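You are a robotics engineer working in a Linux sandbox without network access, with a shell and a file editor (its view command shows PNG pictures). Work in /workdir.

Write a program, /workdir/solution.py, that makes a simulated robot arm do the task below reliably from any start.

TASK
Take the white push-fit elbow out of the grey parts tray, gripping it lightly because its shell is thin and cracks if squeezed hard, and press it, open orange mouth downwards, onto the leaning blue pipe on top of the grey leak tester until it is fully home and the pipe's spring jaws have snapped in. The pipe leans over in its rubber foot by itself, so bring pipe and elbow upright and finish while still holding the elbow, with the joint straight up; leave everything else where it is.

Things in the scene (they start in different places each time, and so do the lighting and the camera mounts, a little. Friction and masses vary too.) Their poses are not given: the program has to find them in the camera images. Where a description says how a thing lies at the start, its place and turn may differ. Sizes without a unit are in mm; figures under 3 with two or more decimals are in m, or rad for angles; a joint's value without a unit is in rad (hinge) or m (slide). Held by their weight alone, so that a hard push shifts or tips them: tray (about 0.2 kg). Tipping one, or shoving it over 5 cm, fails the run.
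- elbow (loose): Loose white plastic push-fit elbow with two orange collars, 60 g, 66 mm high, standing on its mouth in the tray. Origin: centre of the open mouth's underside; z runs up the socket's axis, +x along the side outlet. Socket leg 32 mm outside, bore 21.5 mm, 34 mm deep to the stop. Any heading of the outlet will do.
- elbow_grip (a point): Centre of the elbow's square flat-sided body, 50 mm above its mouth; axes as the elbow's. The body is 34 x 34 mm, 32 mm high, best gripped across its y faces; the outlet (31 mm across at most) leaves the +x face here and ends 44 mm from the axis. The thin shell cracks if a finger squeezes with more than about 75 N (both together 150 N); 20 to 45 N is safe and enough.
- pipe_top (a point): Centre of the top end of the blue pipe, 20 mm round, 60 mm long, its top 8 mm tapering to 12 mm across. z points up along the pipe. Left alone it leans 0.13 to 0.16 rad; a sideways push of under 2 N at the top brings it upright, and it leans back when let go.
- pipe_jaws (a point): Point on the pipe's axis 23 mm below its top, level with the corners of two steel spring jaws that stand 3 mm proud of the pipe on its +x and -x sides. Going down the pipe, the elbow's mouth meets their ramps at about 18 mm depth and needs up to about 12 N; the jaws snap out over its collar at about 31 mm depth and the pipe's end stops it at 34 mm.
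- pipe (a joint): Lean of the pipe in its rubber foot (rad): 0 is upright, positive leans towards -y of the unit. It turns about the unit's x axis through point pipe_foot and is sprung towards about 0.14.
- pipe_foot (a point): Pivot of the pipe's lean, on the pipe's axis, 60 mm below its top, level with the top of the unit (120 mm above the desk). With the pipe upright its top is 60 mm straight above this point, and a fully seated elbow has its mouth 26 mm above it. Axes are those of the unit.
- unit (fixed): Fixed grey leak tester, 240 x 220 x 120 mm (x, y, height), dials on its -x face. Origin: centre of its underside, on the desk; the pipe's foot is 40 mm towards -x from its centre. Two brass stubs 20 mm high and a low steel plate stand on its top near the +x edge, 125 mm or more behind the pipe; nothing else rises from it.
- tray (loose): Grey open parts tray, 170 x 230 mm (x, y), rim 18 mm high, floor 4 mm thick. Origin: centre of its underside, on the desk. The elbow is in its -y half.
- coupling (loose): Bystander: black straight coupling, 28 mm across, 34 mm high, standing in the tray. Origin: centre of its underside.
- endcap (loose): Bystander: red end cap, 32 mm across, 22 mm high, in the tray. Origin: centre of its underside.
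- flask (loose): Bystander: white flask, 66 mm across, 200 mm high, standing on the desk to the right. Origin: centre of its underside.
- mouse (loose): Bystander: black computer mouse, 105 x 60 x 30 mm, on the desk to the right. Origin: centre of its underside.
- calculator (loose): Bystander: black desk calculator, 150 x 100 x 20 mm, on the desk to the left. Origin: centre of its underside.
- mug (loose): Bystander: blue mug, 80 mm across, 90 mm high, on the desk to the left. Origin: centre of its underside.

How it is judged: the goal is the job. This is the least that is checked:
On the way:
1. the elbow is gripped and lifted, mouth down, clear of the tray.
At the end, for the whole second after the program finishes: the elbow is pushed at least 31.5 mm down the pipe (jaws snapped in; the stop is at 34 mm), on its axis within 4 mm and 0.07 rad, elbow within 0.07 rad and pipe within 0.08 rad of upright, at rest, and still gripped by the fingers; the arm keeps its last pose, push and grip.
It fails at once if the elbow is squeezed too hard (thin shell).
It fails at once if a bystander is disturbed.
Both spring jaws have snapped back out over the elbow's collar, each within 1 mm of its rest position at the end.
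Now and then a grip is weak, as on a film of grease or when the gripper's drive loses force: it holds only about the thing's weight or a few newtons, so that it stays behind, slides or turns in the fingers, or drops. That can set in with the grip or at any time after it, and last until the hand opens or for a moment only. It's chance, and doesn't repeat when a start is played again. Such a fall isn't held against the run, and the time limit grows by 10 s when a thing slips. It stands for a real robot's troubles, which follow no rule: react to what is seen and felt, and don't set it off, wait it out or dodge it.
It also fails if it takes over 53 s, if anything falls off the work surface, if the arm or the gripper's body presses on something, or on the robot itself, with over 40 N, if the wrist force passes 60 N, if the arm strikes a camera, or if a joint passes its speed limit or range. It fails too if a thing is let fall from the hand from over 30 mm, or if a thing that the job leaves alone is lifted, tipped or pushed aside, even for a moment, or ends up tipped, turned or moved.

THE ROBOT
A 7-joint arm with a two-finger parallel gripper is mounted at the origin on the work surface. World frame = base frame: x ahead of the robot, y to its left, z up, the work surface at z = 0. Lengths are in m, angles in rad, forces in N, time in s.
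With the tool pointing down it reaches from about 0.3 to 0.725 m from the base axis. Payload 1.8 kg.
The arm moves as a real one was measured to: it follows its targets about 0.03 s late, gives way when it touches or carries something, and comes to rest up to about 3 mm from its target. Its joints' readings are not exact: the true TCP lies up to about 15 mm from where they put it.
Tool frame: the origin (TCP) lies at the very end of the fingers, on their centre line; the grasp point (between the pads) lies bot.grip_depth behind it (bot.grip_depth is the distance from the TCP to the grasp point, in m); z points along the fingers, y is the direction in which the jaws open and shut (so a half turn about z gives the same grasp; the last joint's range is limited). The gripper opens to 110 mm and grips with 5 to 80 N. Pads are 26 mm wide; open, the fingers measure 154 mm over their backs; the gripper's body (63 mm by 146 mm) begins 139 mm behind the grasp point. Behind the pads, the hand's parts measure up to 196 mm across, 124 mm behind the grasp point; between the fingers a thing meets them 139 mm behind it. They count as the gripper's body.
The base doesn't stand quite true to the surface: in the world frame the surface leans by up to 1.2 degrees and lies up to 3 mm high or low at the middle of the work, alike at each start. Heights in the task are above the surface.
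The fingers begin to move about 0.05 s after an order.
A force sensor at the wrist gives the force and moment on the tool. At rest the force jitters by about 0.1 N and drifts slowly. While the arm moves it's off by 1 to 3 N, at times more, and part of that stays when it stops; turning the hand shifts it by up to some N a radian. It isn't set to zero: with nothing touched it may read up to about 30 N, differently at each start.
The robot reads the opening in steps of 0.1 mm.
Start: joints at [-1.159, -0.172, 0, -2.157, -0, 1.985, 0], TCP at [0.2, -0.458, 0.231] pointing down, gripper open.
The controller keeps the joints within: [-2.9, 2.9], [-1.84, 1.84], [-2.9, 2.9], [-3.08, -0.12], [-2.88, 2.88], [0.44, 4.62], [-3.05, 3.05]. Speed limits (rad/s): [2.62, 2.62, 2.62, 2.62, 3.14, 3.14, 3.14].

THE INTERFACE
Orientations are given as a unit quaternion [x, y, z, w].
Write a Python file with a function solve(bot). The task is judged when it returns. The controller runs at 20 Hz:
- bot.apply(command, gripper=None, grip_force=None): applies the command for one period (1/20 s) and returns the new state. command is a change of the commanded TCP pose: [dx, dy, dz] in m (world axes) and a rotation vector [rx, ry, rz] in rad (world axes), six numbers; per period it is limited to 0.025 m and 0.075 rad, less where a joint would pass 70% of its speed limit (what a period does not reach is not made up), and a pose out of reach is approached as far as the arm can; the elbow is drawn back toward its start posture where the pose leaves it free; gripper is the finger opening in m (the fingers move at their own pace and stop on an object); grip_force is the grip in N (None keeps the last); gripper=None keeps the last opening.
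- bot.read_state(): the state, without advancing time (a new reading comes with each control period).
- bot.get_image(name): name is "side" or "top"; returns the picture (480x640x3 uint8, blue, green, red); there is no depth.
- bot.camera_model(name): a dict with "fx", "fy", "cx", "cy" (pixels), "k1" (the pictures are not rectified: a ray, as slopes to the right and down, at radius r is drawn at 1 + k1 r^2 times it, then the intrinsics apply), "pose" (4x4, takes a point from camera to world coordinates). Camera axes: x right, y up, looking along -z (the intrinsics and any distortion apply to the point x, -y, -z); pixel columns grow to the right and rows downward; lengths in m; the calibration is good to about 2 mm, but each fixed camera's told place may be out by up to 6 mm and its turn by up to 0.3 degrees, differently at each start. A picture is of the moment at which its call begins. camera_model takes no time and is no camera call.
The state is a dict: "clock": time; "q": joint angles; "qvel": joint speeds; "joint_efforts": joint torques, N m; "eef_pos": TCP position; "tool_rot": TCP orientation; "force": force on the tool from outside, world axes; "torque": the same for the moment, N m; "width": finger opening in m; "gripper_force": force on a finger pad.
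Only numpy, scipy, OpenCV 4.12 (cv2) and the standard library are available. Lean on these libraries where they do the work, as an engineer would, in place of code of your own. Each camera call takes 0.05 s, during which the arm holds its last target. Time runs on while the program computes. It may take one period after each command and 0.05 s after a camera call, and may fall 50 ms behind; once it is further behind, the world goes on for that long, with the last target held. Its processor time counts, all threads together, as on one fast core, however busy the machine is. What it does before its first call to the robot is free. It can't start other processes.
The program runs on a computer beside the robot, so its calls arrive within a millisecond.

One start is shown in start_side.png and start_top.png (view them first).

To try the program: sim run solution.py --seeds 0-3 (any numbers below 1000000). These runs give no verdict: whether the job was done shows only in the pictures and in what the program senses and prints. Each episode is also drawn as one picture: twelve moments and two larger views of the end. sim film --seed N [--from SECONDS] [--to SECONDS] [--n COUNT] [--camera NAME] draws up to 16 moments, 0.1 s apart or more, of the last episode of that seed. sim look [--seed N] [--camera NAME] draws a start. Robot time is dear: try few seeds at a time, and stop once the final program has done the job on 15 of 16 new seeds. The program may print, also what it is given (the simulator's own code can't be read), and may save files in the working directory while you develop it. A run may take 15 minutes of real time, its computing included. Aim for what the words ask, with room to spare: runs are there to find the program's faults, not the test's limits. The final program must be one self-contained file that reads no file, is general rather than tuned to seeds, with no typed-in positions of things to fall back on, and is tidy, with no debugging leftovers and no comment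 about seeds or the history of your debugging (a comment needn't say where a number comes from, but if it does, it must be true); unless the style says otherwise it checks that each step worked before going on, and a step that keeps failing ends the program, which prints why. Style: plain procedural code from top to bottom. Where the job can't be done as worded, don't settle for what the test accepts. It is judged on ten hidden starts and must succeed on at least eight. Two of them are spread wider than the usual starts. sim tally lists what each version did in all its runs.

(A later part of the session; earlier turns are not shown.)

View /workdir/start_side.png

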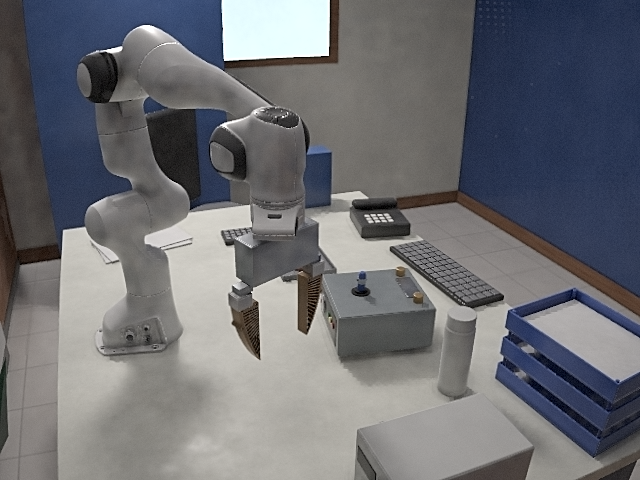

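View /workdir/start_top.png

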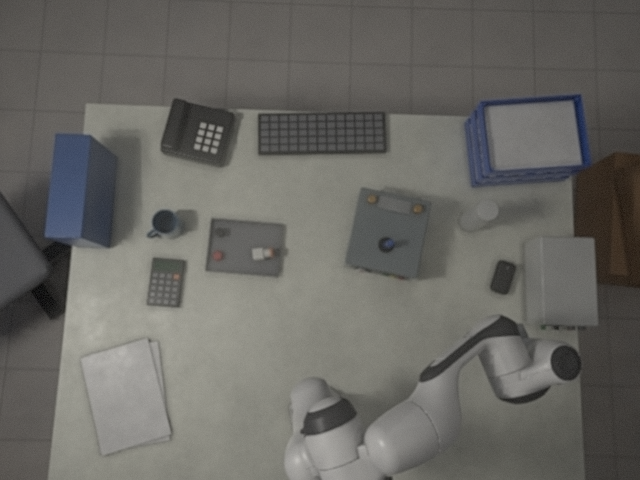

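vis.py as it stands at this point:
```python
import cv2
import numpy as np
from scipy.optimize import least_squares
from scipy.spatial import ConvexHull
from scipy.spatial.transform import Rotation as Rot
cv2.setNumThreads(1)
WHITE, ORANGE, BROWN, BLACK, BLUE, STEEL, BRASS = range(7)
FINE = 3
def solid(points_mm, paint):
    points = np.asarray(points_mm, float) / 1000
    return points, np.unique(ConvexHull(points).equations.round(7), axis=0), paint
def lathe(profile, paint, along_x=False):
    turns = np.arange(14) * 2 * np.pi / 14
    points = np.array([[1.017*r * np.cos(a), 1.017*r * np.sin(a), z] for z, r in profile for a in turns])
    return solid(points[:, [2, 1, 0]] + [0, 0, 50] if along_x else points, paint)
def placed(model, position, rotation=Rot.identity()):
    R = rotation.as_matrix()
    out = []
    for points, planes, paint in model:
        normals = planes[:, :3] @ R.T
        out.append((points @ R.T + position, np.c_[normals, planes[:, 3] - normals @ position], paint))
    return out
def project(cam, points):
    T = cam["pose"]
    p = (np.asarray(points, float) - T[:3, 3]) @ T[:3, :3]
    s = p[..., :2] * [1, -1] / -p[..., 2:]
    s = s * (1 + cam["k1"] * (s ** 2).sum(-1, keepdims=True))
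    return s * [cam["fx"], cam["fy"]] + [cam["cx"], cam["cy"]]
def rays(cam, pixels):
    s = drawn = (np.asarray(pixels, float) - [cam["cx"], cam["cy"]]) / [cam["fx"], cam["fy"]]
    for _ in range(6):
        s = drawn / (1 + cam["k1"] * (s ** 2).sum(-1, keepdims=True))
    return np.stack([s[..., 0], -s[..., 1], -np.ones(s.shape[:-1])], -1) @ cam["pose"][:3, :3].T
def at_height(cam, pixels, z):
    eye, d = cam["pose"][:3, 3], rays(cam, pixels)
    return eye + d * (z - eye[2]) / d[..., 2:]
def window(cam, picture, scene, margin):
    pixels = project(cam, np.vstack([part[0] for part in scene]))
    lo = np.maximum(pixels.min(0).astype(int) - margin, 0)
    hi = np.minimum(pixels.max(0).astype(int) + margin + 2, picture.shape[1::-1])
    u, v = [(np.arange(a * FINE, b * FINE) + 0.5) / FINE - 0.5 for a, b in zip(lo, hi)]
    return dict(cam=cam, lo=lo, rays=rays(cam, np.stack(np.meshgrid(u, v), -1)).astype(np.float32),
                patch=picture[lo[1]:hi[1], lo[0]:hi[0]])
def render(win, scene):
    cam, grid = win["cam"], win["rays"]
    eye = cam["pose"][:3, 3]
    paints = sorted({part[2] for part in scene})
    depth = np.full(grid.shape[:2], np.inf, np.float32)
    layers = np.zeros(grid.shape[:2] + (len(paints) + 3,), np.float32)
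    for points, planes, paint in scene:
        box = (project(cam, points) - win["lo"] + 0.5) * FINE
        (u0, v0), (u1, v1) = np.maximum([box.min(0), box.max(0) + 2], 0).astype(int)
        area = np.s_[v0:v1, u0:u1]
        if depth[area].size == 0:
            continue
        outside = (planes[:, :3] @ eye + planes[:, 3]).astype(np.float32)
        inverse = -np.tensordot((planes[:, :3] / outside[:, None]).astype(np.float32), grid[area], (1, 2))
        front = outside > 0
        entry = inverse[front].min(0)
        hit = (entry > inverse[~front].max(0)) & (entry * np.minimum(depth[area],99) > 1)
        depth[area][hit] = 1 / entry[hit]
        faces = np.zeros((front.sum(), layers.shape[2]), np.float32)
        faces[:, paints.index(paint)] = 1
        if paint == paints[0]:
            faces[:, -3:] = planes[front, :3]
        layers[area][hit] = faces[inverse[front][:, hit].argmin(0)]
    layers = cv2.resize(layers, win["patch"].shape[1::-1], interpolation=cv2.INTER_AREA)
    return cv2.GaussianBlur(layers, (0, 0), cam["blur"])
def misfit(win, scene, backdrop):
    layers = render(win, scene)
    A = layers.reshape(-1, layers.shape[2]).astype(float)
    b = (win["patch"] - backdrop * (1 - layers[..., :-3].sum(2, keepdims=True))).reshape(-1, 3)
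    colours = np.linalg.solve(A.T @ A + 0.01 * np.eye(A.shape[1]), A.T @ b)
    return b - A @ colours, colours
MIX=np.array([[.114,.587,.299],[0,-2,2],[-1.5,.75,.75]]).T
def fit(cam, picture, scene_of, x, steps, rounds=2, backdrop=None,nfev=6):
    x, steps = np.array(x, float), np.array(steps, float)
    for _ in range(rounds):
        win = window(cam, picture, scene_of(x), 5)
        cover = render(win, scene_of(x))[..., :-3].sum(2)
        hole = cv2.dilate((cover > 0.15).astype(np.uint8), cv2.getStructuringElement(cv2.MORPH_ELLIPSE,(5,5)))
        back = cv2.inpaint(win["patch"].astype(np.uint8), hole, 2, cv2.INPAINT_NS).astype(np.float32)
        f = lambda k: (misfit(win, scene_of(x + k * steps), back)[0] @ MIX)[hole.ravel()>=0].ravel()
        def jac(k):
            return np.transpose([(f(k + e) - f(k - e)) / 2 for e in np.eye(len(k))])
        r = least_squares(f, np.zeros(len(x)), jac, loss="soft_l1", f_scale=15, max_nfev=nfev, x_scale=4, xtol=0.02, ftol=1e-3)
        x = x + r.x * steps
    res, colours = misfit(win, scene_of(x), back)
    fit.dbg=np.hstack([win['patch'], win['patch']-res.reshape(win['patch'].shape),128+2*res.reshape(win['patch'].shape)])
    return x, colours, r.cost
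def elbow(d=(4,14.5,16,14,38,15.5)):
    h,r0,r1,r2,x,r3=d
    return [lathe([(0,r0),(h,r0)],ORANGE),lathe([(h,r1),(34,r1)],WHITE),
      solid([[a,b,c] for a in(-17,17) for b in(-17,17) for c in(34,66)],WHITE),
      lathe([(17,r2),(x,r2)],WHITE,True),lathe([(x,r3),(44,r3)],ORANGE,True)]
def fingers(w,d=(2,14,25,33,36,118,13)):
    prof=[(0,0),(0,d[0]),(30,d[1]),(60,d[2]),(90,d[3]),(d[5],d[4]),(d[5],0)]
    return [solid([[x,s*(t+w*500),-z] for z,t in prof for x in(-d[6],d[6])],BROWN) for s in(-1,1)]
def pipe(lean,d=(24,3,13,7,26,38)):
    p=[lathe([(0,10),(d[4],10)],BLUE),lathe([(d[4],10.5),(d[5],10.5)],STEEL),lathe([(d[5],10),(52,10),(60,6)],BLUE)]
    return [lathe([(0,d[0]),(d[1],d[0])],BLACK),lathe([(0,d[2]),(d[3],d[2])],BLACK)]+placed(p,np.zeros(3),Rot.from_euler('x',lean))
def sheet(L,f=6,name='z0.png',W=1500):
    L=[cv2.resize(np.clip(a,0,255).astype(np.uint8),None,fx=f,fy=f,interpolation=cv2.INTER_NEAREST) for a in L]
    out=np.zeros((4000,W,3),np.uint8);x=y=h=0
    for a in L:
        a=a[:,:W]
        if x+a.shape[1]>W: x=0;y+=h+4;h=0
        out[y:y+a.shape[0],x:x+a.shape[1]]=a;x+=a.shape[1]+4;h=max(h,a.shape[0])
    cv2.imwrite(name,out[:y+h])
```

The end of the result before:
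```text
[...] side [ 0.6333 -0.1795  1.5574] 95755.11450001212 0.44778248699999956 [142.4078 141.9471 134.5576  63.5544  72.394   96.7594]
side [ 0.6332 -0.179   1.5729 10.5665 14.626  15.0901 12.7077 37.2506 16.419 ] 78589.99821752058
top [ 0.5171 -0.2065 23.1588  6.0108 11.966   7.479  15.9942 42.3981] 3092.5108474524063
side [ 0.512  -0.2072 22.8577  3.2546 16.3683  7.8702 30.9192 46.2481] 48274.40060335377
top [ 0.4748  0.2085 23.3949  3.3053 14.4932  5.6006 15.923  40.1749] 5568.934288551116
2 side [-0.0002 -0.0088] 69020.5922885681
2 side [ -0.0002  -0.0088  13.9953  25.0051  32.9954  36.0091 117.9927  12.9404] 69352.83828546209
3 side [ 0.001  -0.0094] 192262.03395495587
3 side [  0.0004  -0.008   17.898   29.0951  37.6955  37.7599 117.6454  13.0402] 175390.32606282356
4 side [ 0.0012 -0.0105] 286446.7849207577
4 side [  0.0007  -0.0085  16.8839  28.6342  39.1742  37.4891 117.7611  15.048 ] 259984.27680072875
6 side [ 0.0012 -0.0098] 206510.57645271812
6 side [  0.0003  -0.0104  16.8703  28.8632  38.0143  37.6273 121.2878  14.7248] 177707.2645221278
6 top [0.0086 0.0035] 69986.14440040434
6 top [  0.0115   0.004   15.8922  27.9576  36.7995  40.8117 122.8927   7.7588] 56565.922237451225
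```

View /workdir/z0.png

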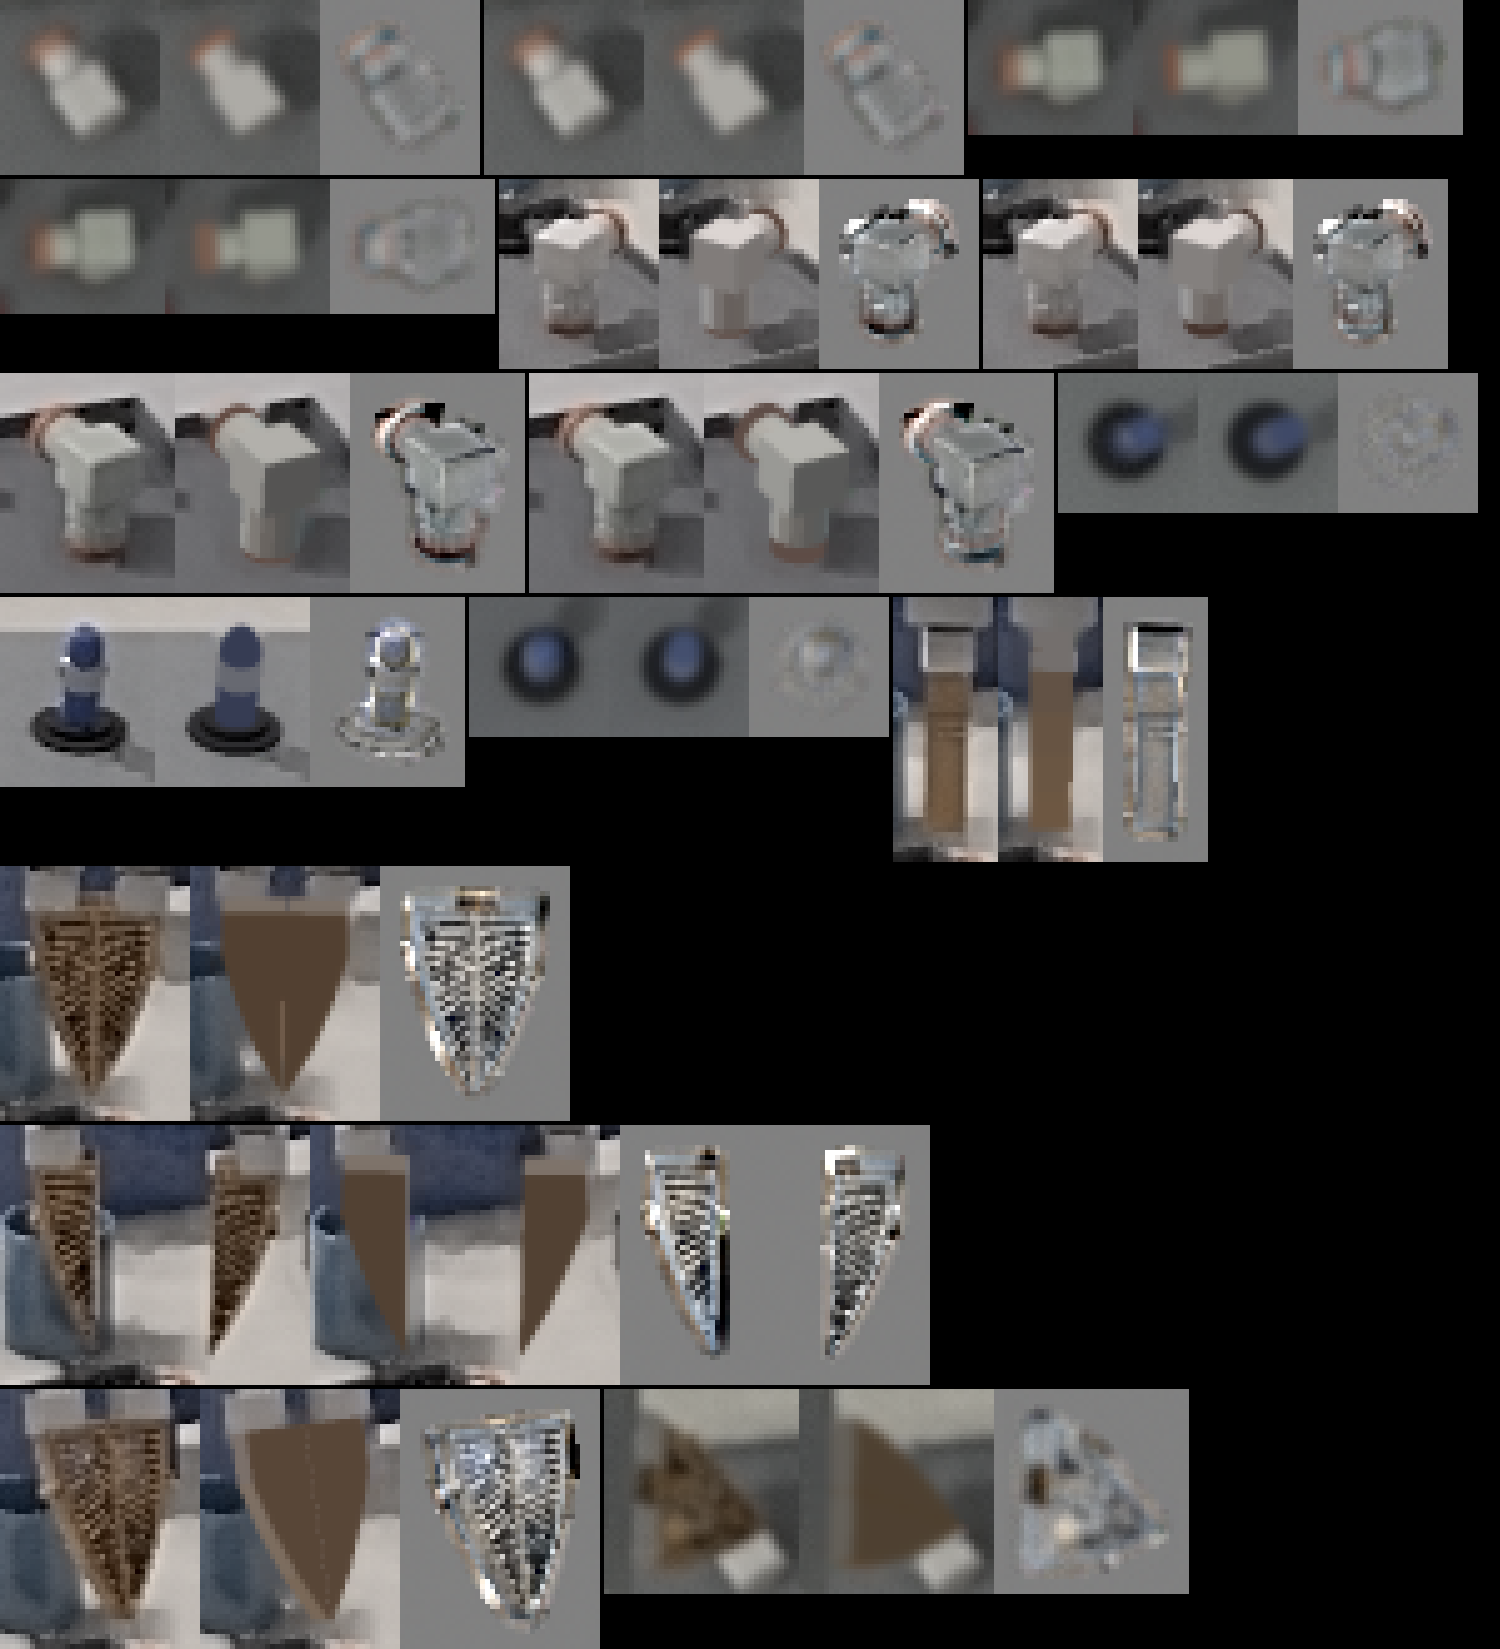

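```bash
cd /workdir; cat > det.py <<'E'
from vis import *
from scipy import ndimage
def turn(a): return Rot.from_euler('z',a)
def balanced(picture):
    grey=np.median(picture[160:400:4,160:480:4].reshape(-1,3),0)
    return (picture*(130/grey)).astype(np.float32)
def sample(layer,cam,points):
    uv=project(cam,points)
    return ndimage.map_coordinates(layer,[uv[...,1],uv[...,0]],order=1,mode='nearest')
def peaks(layer,cam,z,least):
    v,u=np.nonzero((layer==cv2.dilate(layer,np.ones((7,7),np.uint8)))&(layer>least))
    p=at_height(cam,np.c_[u,v],z)
    return p[(np.hypot(p[:,0],p[:,1])<.85)&(p[:,0]>.2)]
def spun(offsets,headings):
    return np.einsum('hij,nj->hni',turn(headings).as_matrix(),np.array(offsets)/1000)
H=np.arange(0,2*np.pi,.1)
def find_unit(cam,pic):
    B,G,R=cv2.split(cv2.GaussianBlur(pic,(0,0),1.2))
    brass=np.minimum(R,G)-B
    tips=peaks(B-R,cam,.16,8)
    score=sample(cv2.dilate(brass,np.ones((5,5),np.uint8)),cam,tips[:,None,None]+spun([[135,70,-20],[135,-70,-20]],H)).min(2)
    i,h=np.unravel_index(score.argmax(),score.shape)
    stubs=[]
    for q in tips[i]+spun([[135,70,-20],[135,-70,-20]],H)[h]:
        u,v=project(cam,q).round().astype(int)
        w=brass[v-9:v+10,u-9:u+10]; w=np.maximum(w-w.max()*.4,0)
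        stubs.append(at_height(cam,np.array(ndimage.center_of_mass(w))[::-1]+[u-9,v-9],.138))
    d=stubs[0]-stubs[1]; yaw=np.arctan2(-d[0],d[1]); mid=np.mean(stubs,0)
    p=mid-turn(yaw).apply([.135,0,0]);P=pipe(.145,(23,3,14,7,30,44))
    x,col,cost=fit(cam,pic,lambda x:placed(P,np.r_[x,.12],turn(yaw)),p[:2],[.001]*2)
    print('unit',x,round(yaw,3),round(score.max()),np.linalg.norm(d).round(4),turn(-yaw).apply(mid-np.r_[x,.12])[:2],round(cost),end=' ')
    return np.r_[x,.12],yaw,stubs
def find_elbow(cam,pic,stubs):
    B,G,R=cv2.split(cv2.GaussianBlur(pic,(0,0),.8))
    orange=R-G
    c=peaks(np.minimum(orange,3*(G-B)),cam,.062,8)
    c=c[np.linalg.norm(c[:,None,:2]-np.array(stubs)[:,:2],axis=2).min(1)>.04]
    ins=[[-16,0,4],[-40,0,8]]+[[-40+a,b,8] for a in(-8,8) for b in(-8,8)]
    out=[[-70,0,8],[-66,22,8],[-66,-22,8],[-40,29,8],[-40,-29,8],[-14,25,0],[-14,-25,0]]
    I=sample(G,cam,c[:,None,None]+spun(ins,H)); O=sample(G,cam,c[:,None,None]+spun(out,H))
    score=(I.min(2)+I.mean(2))/2-O.mean(2)
    i,h=np.unravel_index(score.argmax(),score.shape)
    p=c[i]+spun([[-40,0,0]],H)[h,0];E=elbow((7,14,15,13,36,15.5))
    x,col,cost=fit(cam,pic,lambda x:placed(E,np.r_[x[:2],.004],turn(x[2])),[p[0],p[1],H[h]],[.001,.001,.04])
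    print('elbow',x,np.sort(score.max(1))[::-1][:2].round(),x-[p[0],p[1],H[h]])
    return x
if __name__=='__main__':
    import pickle
    np.set_printoptions(precision=3,suppress=True,linewidth=200)
    c0,log=pickle.load(open('d/p1b.pk','rb'));cam=c0['top'];cam['blur']=.85;D=[]
    for s in range(2,26):
        pic=balanced(cv2.imread(f'L/top{s}.png').astype(np.float32))
        f,y,st=find_unit(cam,pic);D.append(fit.dbg[:,:fit.dbg.shape[1]*2//3]); find_elbow(cam,pic,st);D.append(fit.dbg[:,:fit.dbg.shape[1]*2//3])
    sheet(D,4)
E
python3 det.py
```

View /workdir/z0.png

```text
unit [ 0.469 -0.2  ] -0.352 16 0.1373 [ 0.135 -0.   ] 34613 elbow [0.569 0.248 2.803] [71.  3.] [ 0.    -0.001  0.003]
unit [0.483 0.179] 0.038 23 0.1379 [ 0.123 -0.001] 9204 elbow [ 0.571 -0.244  1.027] [70.  4.] [0.001 0.001 0.027]
unit [ 0.518 -0.205] -0.354 18 0.1376 [ 0.132 -0.003] 35421 elbow [0.589 0.049 2.271] [53.  1.] [0.001 0.001 0.071]
unit [0.463 0.211] -0.166 20 0.1385 [ 0.123 -0.001] 5561 elbow [ 0.601 -0.288  3.149] [70.  1.] [ 0.001 -0.003 -0.051]
unit [ 0.484 -0.211] -0.118 13 0.1395 [ 0.134 -0.   ] 15348 elbow [0.504 0.268 6.093] [59.  3.] [-0.001  0.002 -0.007]
unit [0.488 0.225] -0.252 27 0.1383 [ 0.124 -0.001] 8371 elbow [ 0.667 -0.245  5.13 ] [67.  3.] [-0.002  0.003  0.03 ]
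unit [ 0.471 -0.185] 0.197 17 0.1382 [0.135 0.   ] 27861 elbow [0.557 0.162 2.209] [55.  4.] [0.002 0.002 0.009]
unit [0.496 0.225] 0.243 11 0.1371 [ 0.135 -0.   ] 41595 elbow [ 0.622 -0.214  0.768] [68.  3.] [ 0.002 -0.004  0.168]
unit [ 0.551 -0.211] -0.319 24 0.1378 [0.123 0.001] 6666 elbow [0.642 0.147 0.582] [67.  2.] [-0.002 -0.001 -0.018]
unit [ 0.47 -0.21] -0.37 15 0.138 [ 0.125 -0.002] 23758 elbow [0.5   0.183 1.713] [52.  2.] [0.001 0.    0.013]
unit [0.488 0.205] -0.271 24 0.1383 [ 0.124 -0.   ] 7224 elbow [ 0.487 -0.172  0.377] [96.  2.] [-0.002  0.    -0.023]
unit [0.465 0.242] -0.188 24 0.1378 [0.123 0.   ] 4487 elbow [ 0.562 -0.186  0.876] [66.  4.] [ 0.002 -0.003 -0.024]
unit [0.533 0.207] 0.266 25 0.1392 [ 0.124 -0.001] 6866 elbow [ 0.507 -0.323  0.285] [69.  5.] [-0.002  0.001 -0.015]
unit [ 0.525 -0.194] -0.388 30 0.138 [ 0.126 -0.001] 11342 elbow [0.518 0.205 4.791] [61.  3.] [ 0.    -0.001 -0.009]
unit [0.493 0.164] -0.101 18 0.1366 [ 0.122 -0.002] 7890 elbow [ 0.452 -0.2    3.626] [86.  3.] [0.002 0.    0.026]
unit [ 0.529 -0.25 ] -0.131 15 0.1395 [0.124 0.001] 3965 elbow [0.449 0.218 3.483] [58.  1.] [-0.002 -0.002 -0.017]
unit [0.808 0.12 ] 2.778 25 0.1373 [0.134 0.003] 16341 elbow [ 0.451 -0.307  1.25 ] [65.  2.] [0.003 0.001 0.05 ]
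unit [0.475 0.246] -0.357 19 0.138 [ 0.123 -0.   ] 5059 elbow [ 0.59  -0.223 -0.057] [89.  3.] [-0.003  0.001 -0.057]
unit [0.5   0.189] 0.012 14 0.1382 [0.123 0.   ] 6297 elbow [ 0.477 -0.148  0.328] [60.  1.] [-0.002 -0.005  0.028]
unit [ 0.508 -0.177] -0.322 15 0.1391 [0.134 0.002] 29772 elbow [0.453 0.386 4.601] [52.  2.] [0.    0.003 0.001]
unit [0.495 0.225] 0.129 26 0.1394 [ 0.124 -0.001] 8508 elbow [ 0.456 -0.18   5.001] [71.  2.] [-0.002  0.002  0.001]
unit [ 0.529 -0.194] -0.339 29 0.1378 [ 0.124 -0.   ] 11319 elbow [0.458 0.329 3.165] [66.  3.] [ 0.     0.    -0.035]
unit [0.505 0.193] -0.026 21 0.1384 [ 0.123 -0.   ] 5881 elbow [ 0.408 -0.184  0.199] [66.  5.] [-0.    -0.004  0.099]
unit [ 0.499 -0.236] -0.082 27 0.1382 [ 0.123 -0.001] 8138 elbow [0.519 0.2   5.838] [62.  4.] [ 0.     0.003 -0.062]
```

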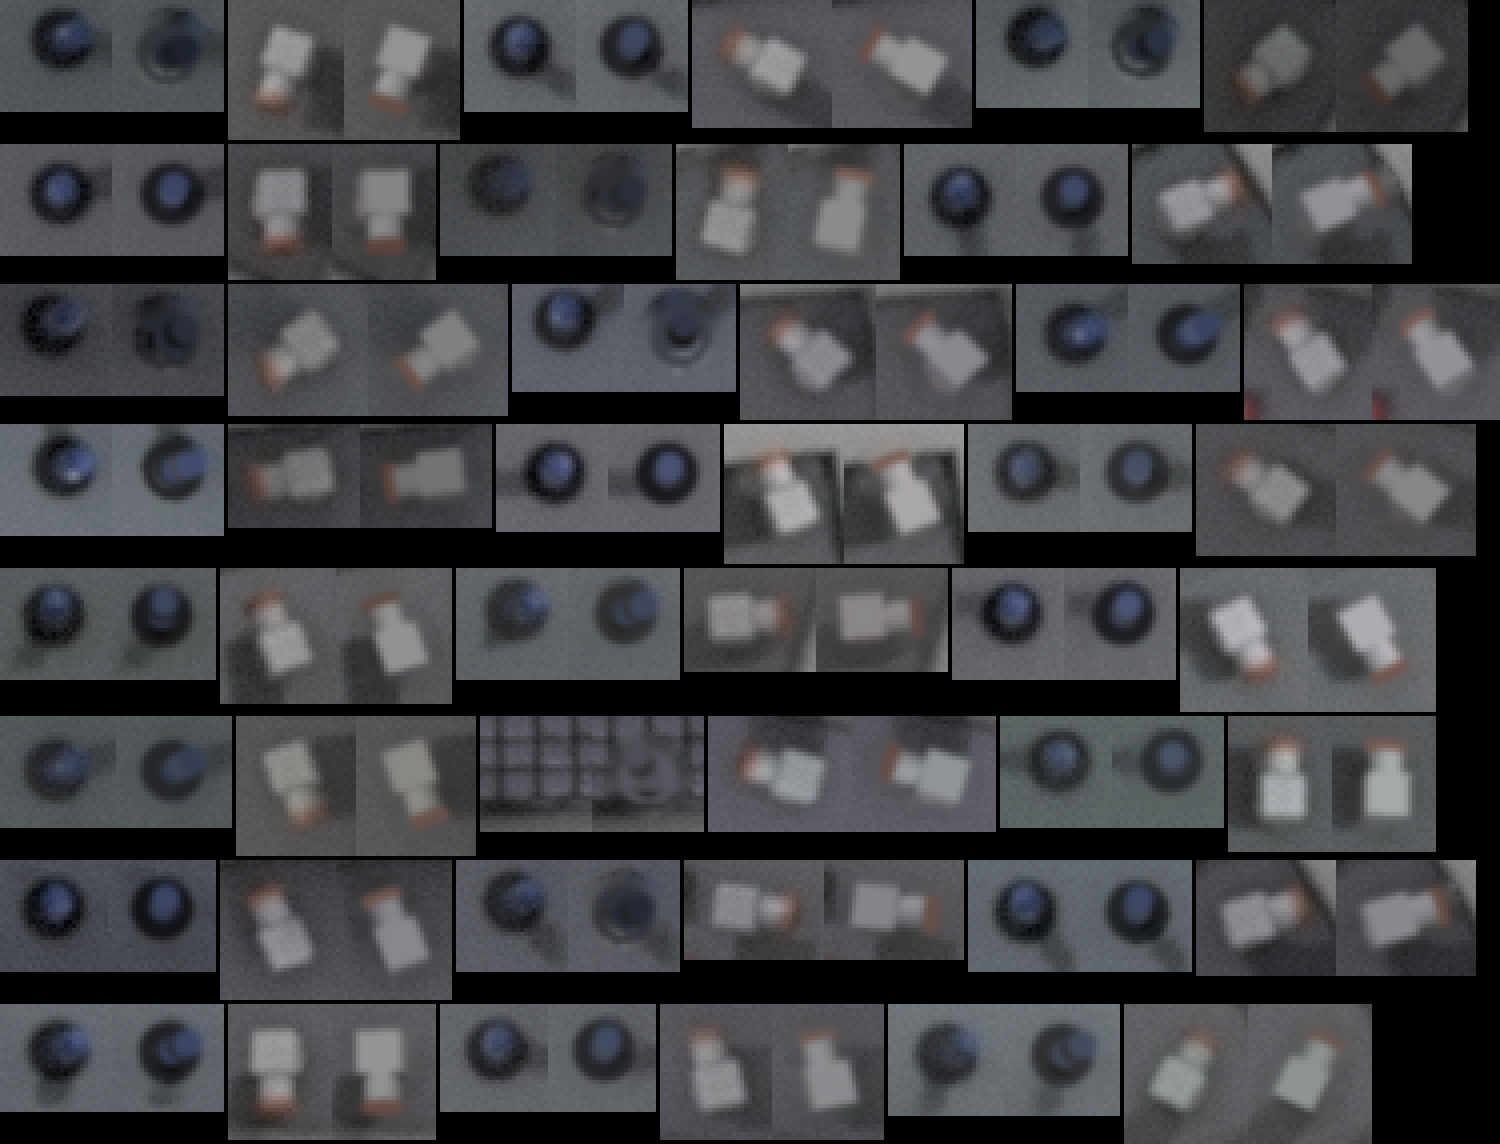

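```bash
cd /workdir; sed -i 's/135/125/g; s/    i,h=np.unravel_index(score.argmax(),score.shape)\n    stubs/X/' det.py
python3 - <<'E'
s=open('det.py').read()
s=s.replace("H)).min(2)\n","H)).min(2)*sample(B-R,cam,tips)[:,None]\n")
open('det.py','w').write(s)
E
python3 det.py | cut -c1-70
cat > mot.py <<'E'
def down(yaw): return turn(yaw)*Rot.from_euler('x',np.pi)
def move(bot,goal,rotation,speed=.35,settle=5,gripper=None,force=None):
    s=bot.read_state(); p0=s['eef_pos']; R0=Rot.from_quat(s['tool_rot'])
    d=np.array(goal)-p0; r=(rotation*R0.inv()).as_rotvec()
    n=int(31*max(np.linalg.norm(d)/speed,np.linalg.norm(r)/1.35,np.sqrt(np.linalg.norm(d))*1.5,.15))
    u=np.r_[0,(1-np.cos(np.linspace(0,np.pi,n+1)))/2,np.ones(settle)]
    for a,b,c in zip(u,u[1:],u[2:]):
        w=(a+b)/2
        err=np.r_[p0+w*d-s['eef_pos'],(Rot.from_rotvec(w*r)*R0*Rot.from_quat(s['tool_rot']).inv()).as_rotvec()]
        s=bot.apply((c-b)*np.r_[d,r]+.25*err,gripper,force)
    return s
def look(bot,n,k=2): return balanced(np.mean([bot.get_image(n) for _ in range(k)],0))
def finger_shift(cam,pic,s):
    R=Rot.from_quat(s['tool_rot'])
    F=placed(fingers(s['width'],(1.5,16.5,28.5,37.5,38,118,13)),s['eef_pos'],R)
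    body=placed([solid([[a,b,c] for a in(-32,32) for b in(-73,73) for c in(-158,-240)],STEEL)],s['eef_pos'],R)
    win=window(cam,pic,F,3); t=render(win,F+body)[...,0]
    wide=window(cam,pic,F,15); P=wide['patch']; b=np.clip(P[...,2]-P[...,0],0,30)
    m=cv2.matchTemplate(b,t,cv2.TM_CCOEFF_NORMED)
    m=ndimage.zoom(m,(np.array(m.shape)*10-9)/m.shape,order=3)
    _,best,_,at=cv2.minMaxLoc(m)
    return np.array(at)/10+wide['lo']-win['lo'],best
E
cat > t.py <<'E'
def solve(bot):
    np.set_printoptions(precision=4,suppress=True,linewidth=200)
    cams={n:bot.camera_model(n) for n in('top','side')};top=cams['top'];top['blur']=.85;cams['side']['blur']=.4
    log=[]
    def snap(n,k=3):
        p=look(bot,n,k);log.append((n,bot.read_state(),p.astype(np.float16)));return p
    try:
        pic=snap('top');foot,yaw,st=find_unit(top,pic);e=find_elbow(top,pic,st)
        g=(e[2]+np.pi/2)%np.pi-np.pi/2
        move(bot,[.25,-.4,.3],down(-1.1),settle=0,gripper=0,force=30)
        s=move(bot,[e[0],e[1],.17],Rot.from_euler('x',-.5*np.sign(e[1]-top['pose'][1,3]))*down(np.sign(g)*np.pi/2))
        pic=snap('top');s=bot.read_state();sh,q=finger_shift(top,pic,s);off=at_height(top,project(top,s['eef_pos'])+sh,s['eef_pos'][2])-s['eef_pos'];print(s['clock'],sh,q,off)
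        snap('side')
        p=np.r_[e[:2],0]-off
        s=move(bot,p+[0,0,.095],down(g));f0=s['force'];print(s['eef_pos']-p)
        for i in range(45):
            s=bot.apply([0,0,-.001,0,0,0])
            if s['force'][2]-f0[2]>3:break
        print(s['clock'],s['eef_pos']-p,s['force']-f0);p[2]=s['eef_pos'][2]-.066;snap('side',1)
        move(bot,p+[0,0,.074],down(g),settle=0)
        for i in range(30):
            s=bot.apply(np.zeros(6),.06)
            if s['width']>.058:break
        print(i);move(bot,p+[0,0,.05-bot.grip_depth],down(g));snap('side',1);f0=bot.read_state()['force']
        for i in range(14):
            s=bot.apply(np.zeros(6),0,35);print(s['width'],s['gripper_force'],s['force']-f0)
        snap('side',1)
        move(bot,p+[0,0,.3],down(g),settle=0);s=move(bot,[.35,-.25,.4],down(0),settle=0)
        for y in(-.3,-1.1,-1.87):
            s=move(bot,[.13,-.68,.42],down(y));snap('side',4);print(s['clock'],s['width'])
    finally:
        import pickle;pickle.dump((cams,e,log),open('d/p2.pk','wb'))
E
cat vis.py <(sed '/^from vis/d;/^if __name/,$d' det.py) mot.py t.py > p2.py; sim run p2.py --seeds 1
cat > v.py <<'E'
from p2 import *
import pickle
cams,e,log=pickle.load(open('d/p2.pk','rb'))
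L=[]
for n,s,p in log[1:]:
    u,v=project(cams[n],s['eef_pos']).astype(int); r=30 if s['eef_pos'][1]>-.5 else 48
    L.append(p[v-r-(r-30)*3:v+r-10,u-r:u+r].astype(np.float32))
sheet(L,5)
E
python3 v.py
```

View /workdir/z0.png

```text
unit [ 0.481 -0.205] -0.352 880 0.1373 [0.121 0.001] 5724 elbow [0.569
unit [0.483 0.179] 0.038 1166 0.1379 [ 0.123 -0.   ] 8213 elbow [ 0.57
unit [ 0.527 -0.211] -0.354 716 0.1376 [ 0.122 -0.   ] 6045 elbow [0.5
unit [0.464 0.21 ] -0.166 1074 0.1385 [ 0.123 -0.001] 5808 elbow [ 0.6
unit [ 0.494 -0.212] -0.118 376 0.1395 [0.124 0.   ] 3918 elbow [0.504
unit [0.487 0.226] -0.252 1331 0.1383 [ 0.124 -0.001] 7994 elbow [ 0.6
unit [ 0.482 -0.183] 0.197 658 0.1382 [0.124 0.001] 8378 elbow [0.557 
unit [0.51  0.229] 0.243 881 0.137 [ 0.121 -0.001] 7061 elbow [ 0.622 
unit [ 0.551 -0.211] -0.319 1160 0.1378 [0.123 0.001] 6969 elbow [0.64
unit [ 0.472 -0.213] -0.37 1017 0.138 [0.122 0.   ] 15206 elbow [0.5  
unit [0.488 0.205] -0.271 1169 0.1383 [ 0.123 -0.   ] 7268 elbow [ 0.4
unit [0.465 0.242] -0.188 894 0.1378 [0.123 0.   ] 4856 elbow [ 0.562 
unit [0.534 0.207] 0.266 1106 0.1392 [ 0.124 -0.   ] 7156 elbow [ 0.50
unit [ 0.527 -0.197] -0.388 1311 0.138 [0.123 0.   ] 7459 elbow [0.518
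unit [0.493 0.164] -0.102 1403 0.1366 [ 0.122 -0.001] 6555 elbow [ 0.4
unit [ 0.529 -0.25 ] -0.131 644 0.1395 [0.124 0.001] 3942 elbow [0.449
unit [0.567 0.209] -0.363 1458 0.1373 [ 0.123 -0.001] 7177 elbow [ 0.4
unit [0.476 0.246] -0.357 907 0.138 [ 0.123 -0.   ] 4517 elbow [ 0.59 
unit [0.5   0.189] 0.012 935 0.1382 [0.123 0.   ] 6178 elbow [ 0.477 -
unit [ 0.518 -0.179] -0.322 717 0.1391 [0.123 0.001] 6739 elbow [0.453
unit [0.495 0.225] 0.129 1782 0.1394 [ 0.124 -0.001] 8103 elbow [ 0.45
unit [ 0.53  -0.195] -0.339 2133 0.1378 [0.123 0.   ] 9342 elbow [0.45
unit [0.505 0.193] -0.026 928 0.1384 [ 0.123 -0.   ] 5868 elbow [ 0.40
unit [ 0.499 -0.236] -0.082 1201 0.1382 [ 0.123 -0.001] 7726 elbow [0.
seed 1: ran (16.86 s, 0.21 s of it while the program computed)
  peaks (forces smoothed over 0.04 s; joint_speed as a share of its limit): {'wrist_N': 5.49, 'joint_speed': 0.71}
  printed:
    unit [0.4743 0.2087] 0.363 990 0.1392 [ 0.1233 -0.0009] 6334 elbow [ 0.629  -0.1595  1.619 ] [69.  2.] [ 0.0011  0.0004 -0.081 ]
    3.5083 [-4.   4.8] 0.9577475786209106 [-0.0144  0.0124  0.    ]
    [0.0003 0.0006 0.0995]
    5.4083 [-0.0009  0.0004  0.0815] [-1.744  -0.9421  3.7765]
    5
    0.060021 0.0 [ 0.8563  0.6134 -1.867 ]
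    0.050894999999999996 0.0 [ 1.1448  0.8558 -3.0233]
    0.034047 1.445282455533743 [-0.2422  0.8959 -0.3445]
    0.032175 34.9861953670761 [ 1.14    0.4256 -1.944 ]
    0.032175 34.9862640629771 [ 0.6892  0.9562 -1.3944]
    0.032175 34.98618678430695 [ 1.2793  0.5294 -1.2783]
    0.032175 34.98613992188203 [ 1.2856  0.6942 -1.8923]
    0.032175 34.98620101841346 [ 1.1975  0.8469 -1.7283]
    0.032175 34.986158405633915 [ 1.1561  0.6345 -1.9177]
    0.032175 34.98622893142067 [ 1.0543  0.4367 -1.8541]
    0.032175 34.98619889145657 [ 1.0629  0.4968 -1.7904]
    0.032175 34.9861591362739 [ 1.1047  0.6144 -1.607 ]
    0.032175 34.98622415708401 [ 0.9587  0.4346 -1.648 ]
    0.032175 34.98613960578147 [ 1.0794  0.4075 -1.6641]
    12.7083 0.032175
    14.0583 0.032175
    15.3583 0.032175
seed 1 drawn, picture: /workdir/pics/film_4_1.png
1 run
```

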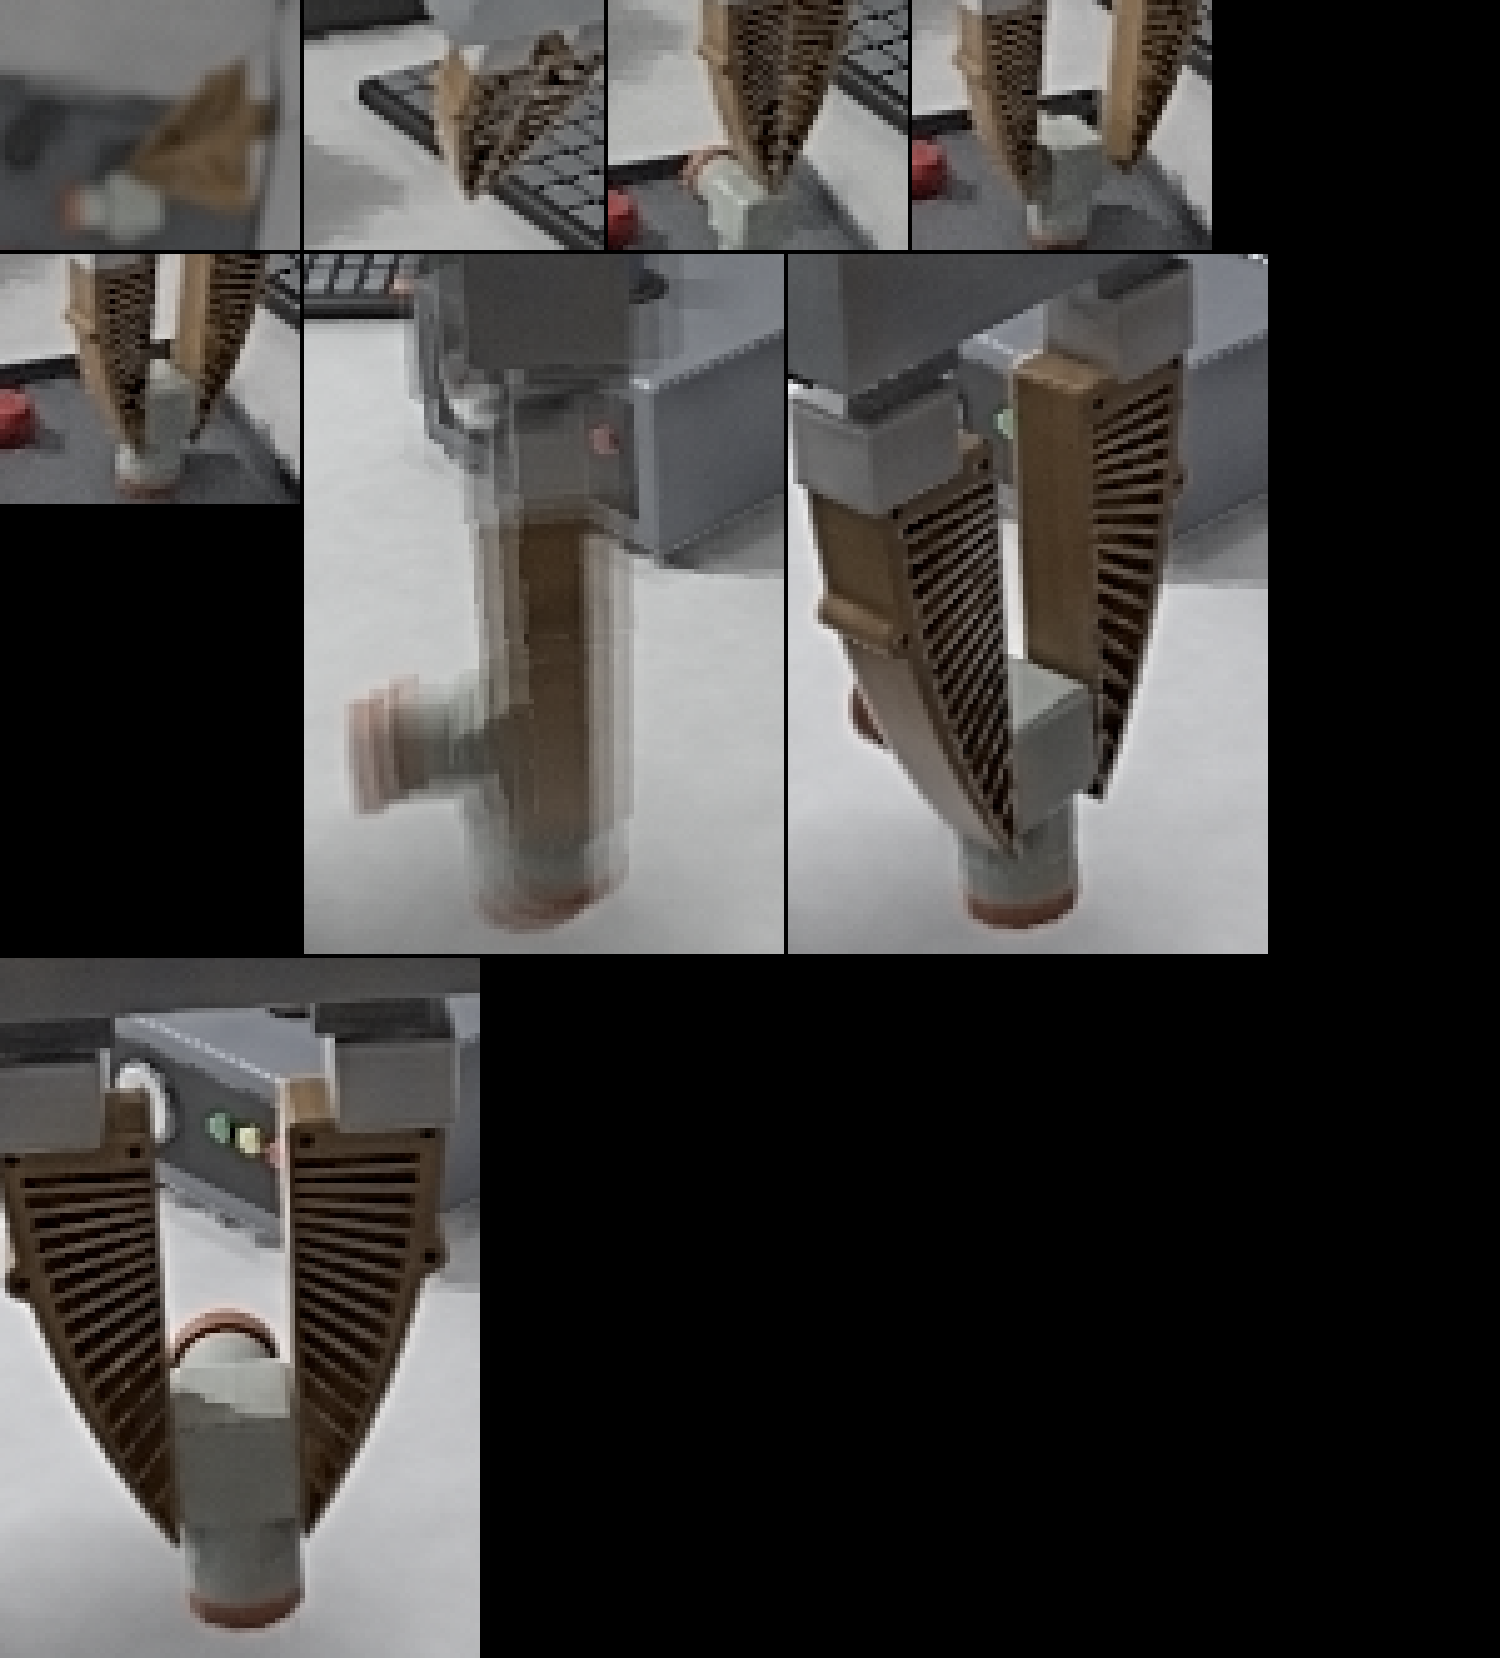

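```bash
cd /workdir; python3 - <<'E'
s=open('vis.py').read()
s=s.replace("(len(paints) + 3,)","(len(paints) * 4,)")
s=s.replace("""        faces[:, paints.index(paint)] = 1
        if paint == paints[0]:
            faces[:, -3:] = planes[front, :3]
""","""        k = 4 * paints.index(paint)
        faces[:, k:k + 4] = np.c_[np.ones(len(faces)), planes[front, :3]]
""").replace("[..., :-3].sum","[..., ::4].sum").replace("0.01 * np.eye(A.shape[1])","np.diag(np.resize([0.01,.5,.5,.5],A.shape[1]))")
open('vis.py','w').write(s)
E
cat > v.py <<'E'
from det import *
import pickle
np.set_printoptions(precision=4,suppress=True,linewidth=200)
cams,e,log=pickle.load(open('d/p2.pk','rb'));cam=cams['side'];T=cam['pose'][:3,:2]
D=[]
for n,s,p in log[-2:]:
    p=p.astype(np.float32);R=Rot.from_quat(s['tool_rot'])
    def sc(x):
        o=s['eef_pos']+T@x[:2]
        f=x[11:]
        return placed(fingers(s['width'],f),o,R)+placed(elbow(x[5:11]),o+R.apply([x[2],0,x[3]]),R*Rot.from_euler('y',x[4])*Rot.from_euler('y',np.pi))
    x=np.r_[0,0,0,.031,0,6,16,15,13,38,15.5,1.5,16.5,28.5,37.5,38,118,13]
    win=window(cam,p,sc(x)[:2],3);t=render(win,sc(x))[...,8];wide=window(cam,p,sc(x)[:2],25);P=wide['patch']
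    m=cv2.matchTemplate(np.clip(P[...,2]-P[...,0],0,15),t,cv2.TM_CCOEFF_NORMED);at=np.array(cv2.minMaxLoc(m)[3])+wide['lo']-win['lo']
    x[:2]=at*[1,-1]*np.linalg.norm(cam['pose'][:3,3]-s['eef_pos'])/578
    x[:5],_,c=fit(cam,p,lambda y:sc(np.r_[y,x[5:]]),x[:5],[.0007]*4+[.02],3);print(x,c)
    for _ in range(2):
        x,_,c=fit(cam,p,sc,x,[.0007]*4+[.02]+[.5]*13,2,nfev=10);print(x,c)
    D.append(fit.dbg)
sheet(D,5)
E
python3 v.py
```

View /workdir/z0.png

```text
[ -0.0012  -0.0112  -0.004    0.0284   0.0037   6.      16.      15.      13.      38.      15.5      1.5     16.5     28.5     37.5     38.     118.      13.    ] 1151358.9564385307
[ -0.0009  -0.0115  -0.0048   0.0294   0.0233   8.392   15.1711  15.8909  12.9142  36.832   14.0616   1.5654  18.0437  29.9629  37.4131  39.3026 118.0136  11.6472] 996137.6436015277
[ -0.0009  -0.0114  -0.0047   0.0296   0.0251   8.5432  15.1075  15.9059  12.7752  36.938   13.9829   1.6242  18.0759  30.0123  37.3505  39.3195 117.8945  11.646 ] 992629.3079827907
[ -0.0011  -0.012   -0.0012   0.0272   0.0803   6.      16.      15.      13.      38.      15.5      1.5     16.5     28.5     37.5     38.     118.      13.    ] 1225405.186635546
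[ -0.0012  -0.0116  -0.0017   0.0278   0.0643   7.2633  15.3974  15.2588  13.0973  36.2184  15.6658   0.8019  17.3209  28.6195  37.0372  37.9142 118.977   13.0691] 1183044.43019066
[ -0.0012  -0.011   -0.0018   0.0283   0.0579   7.2521  15.4231  15.2423  12.9844  36.2164  15.5504   0.8039  17.3106  28.617   36.918   37.8786 119.2288  13.9282] 1189313.9565617498
```

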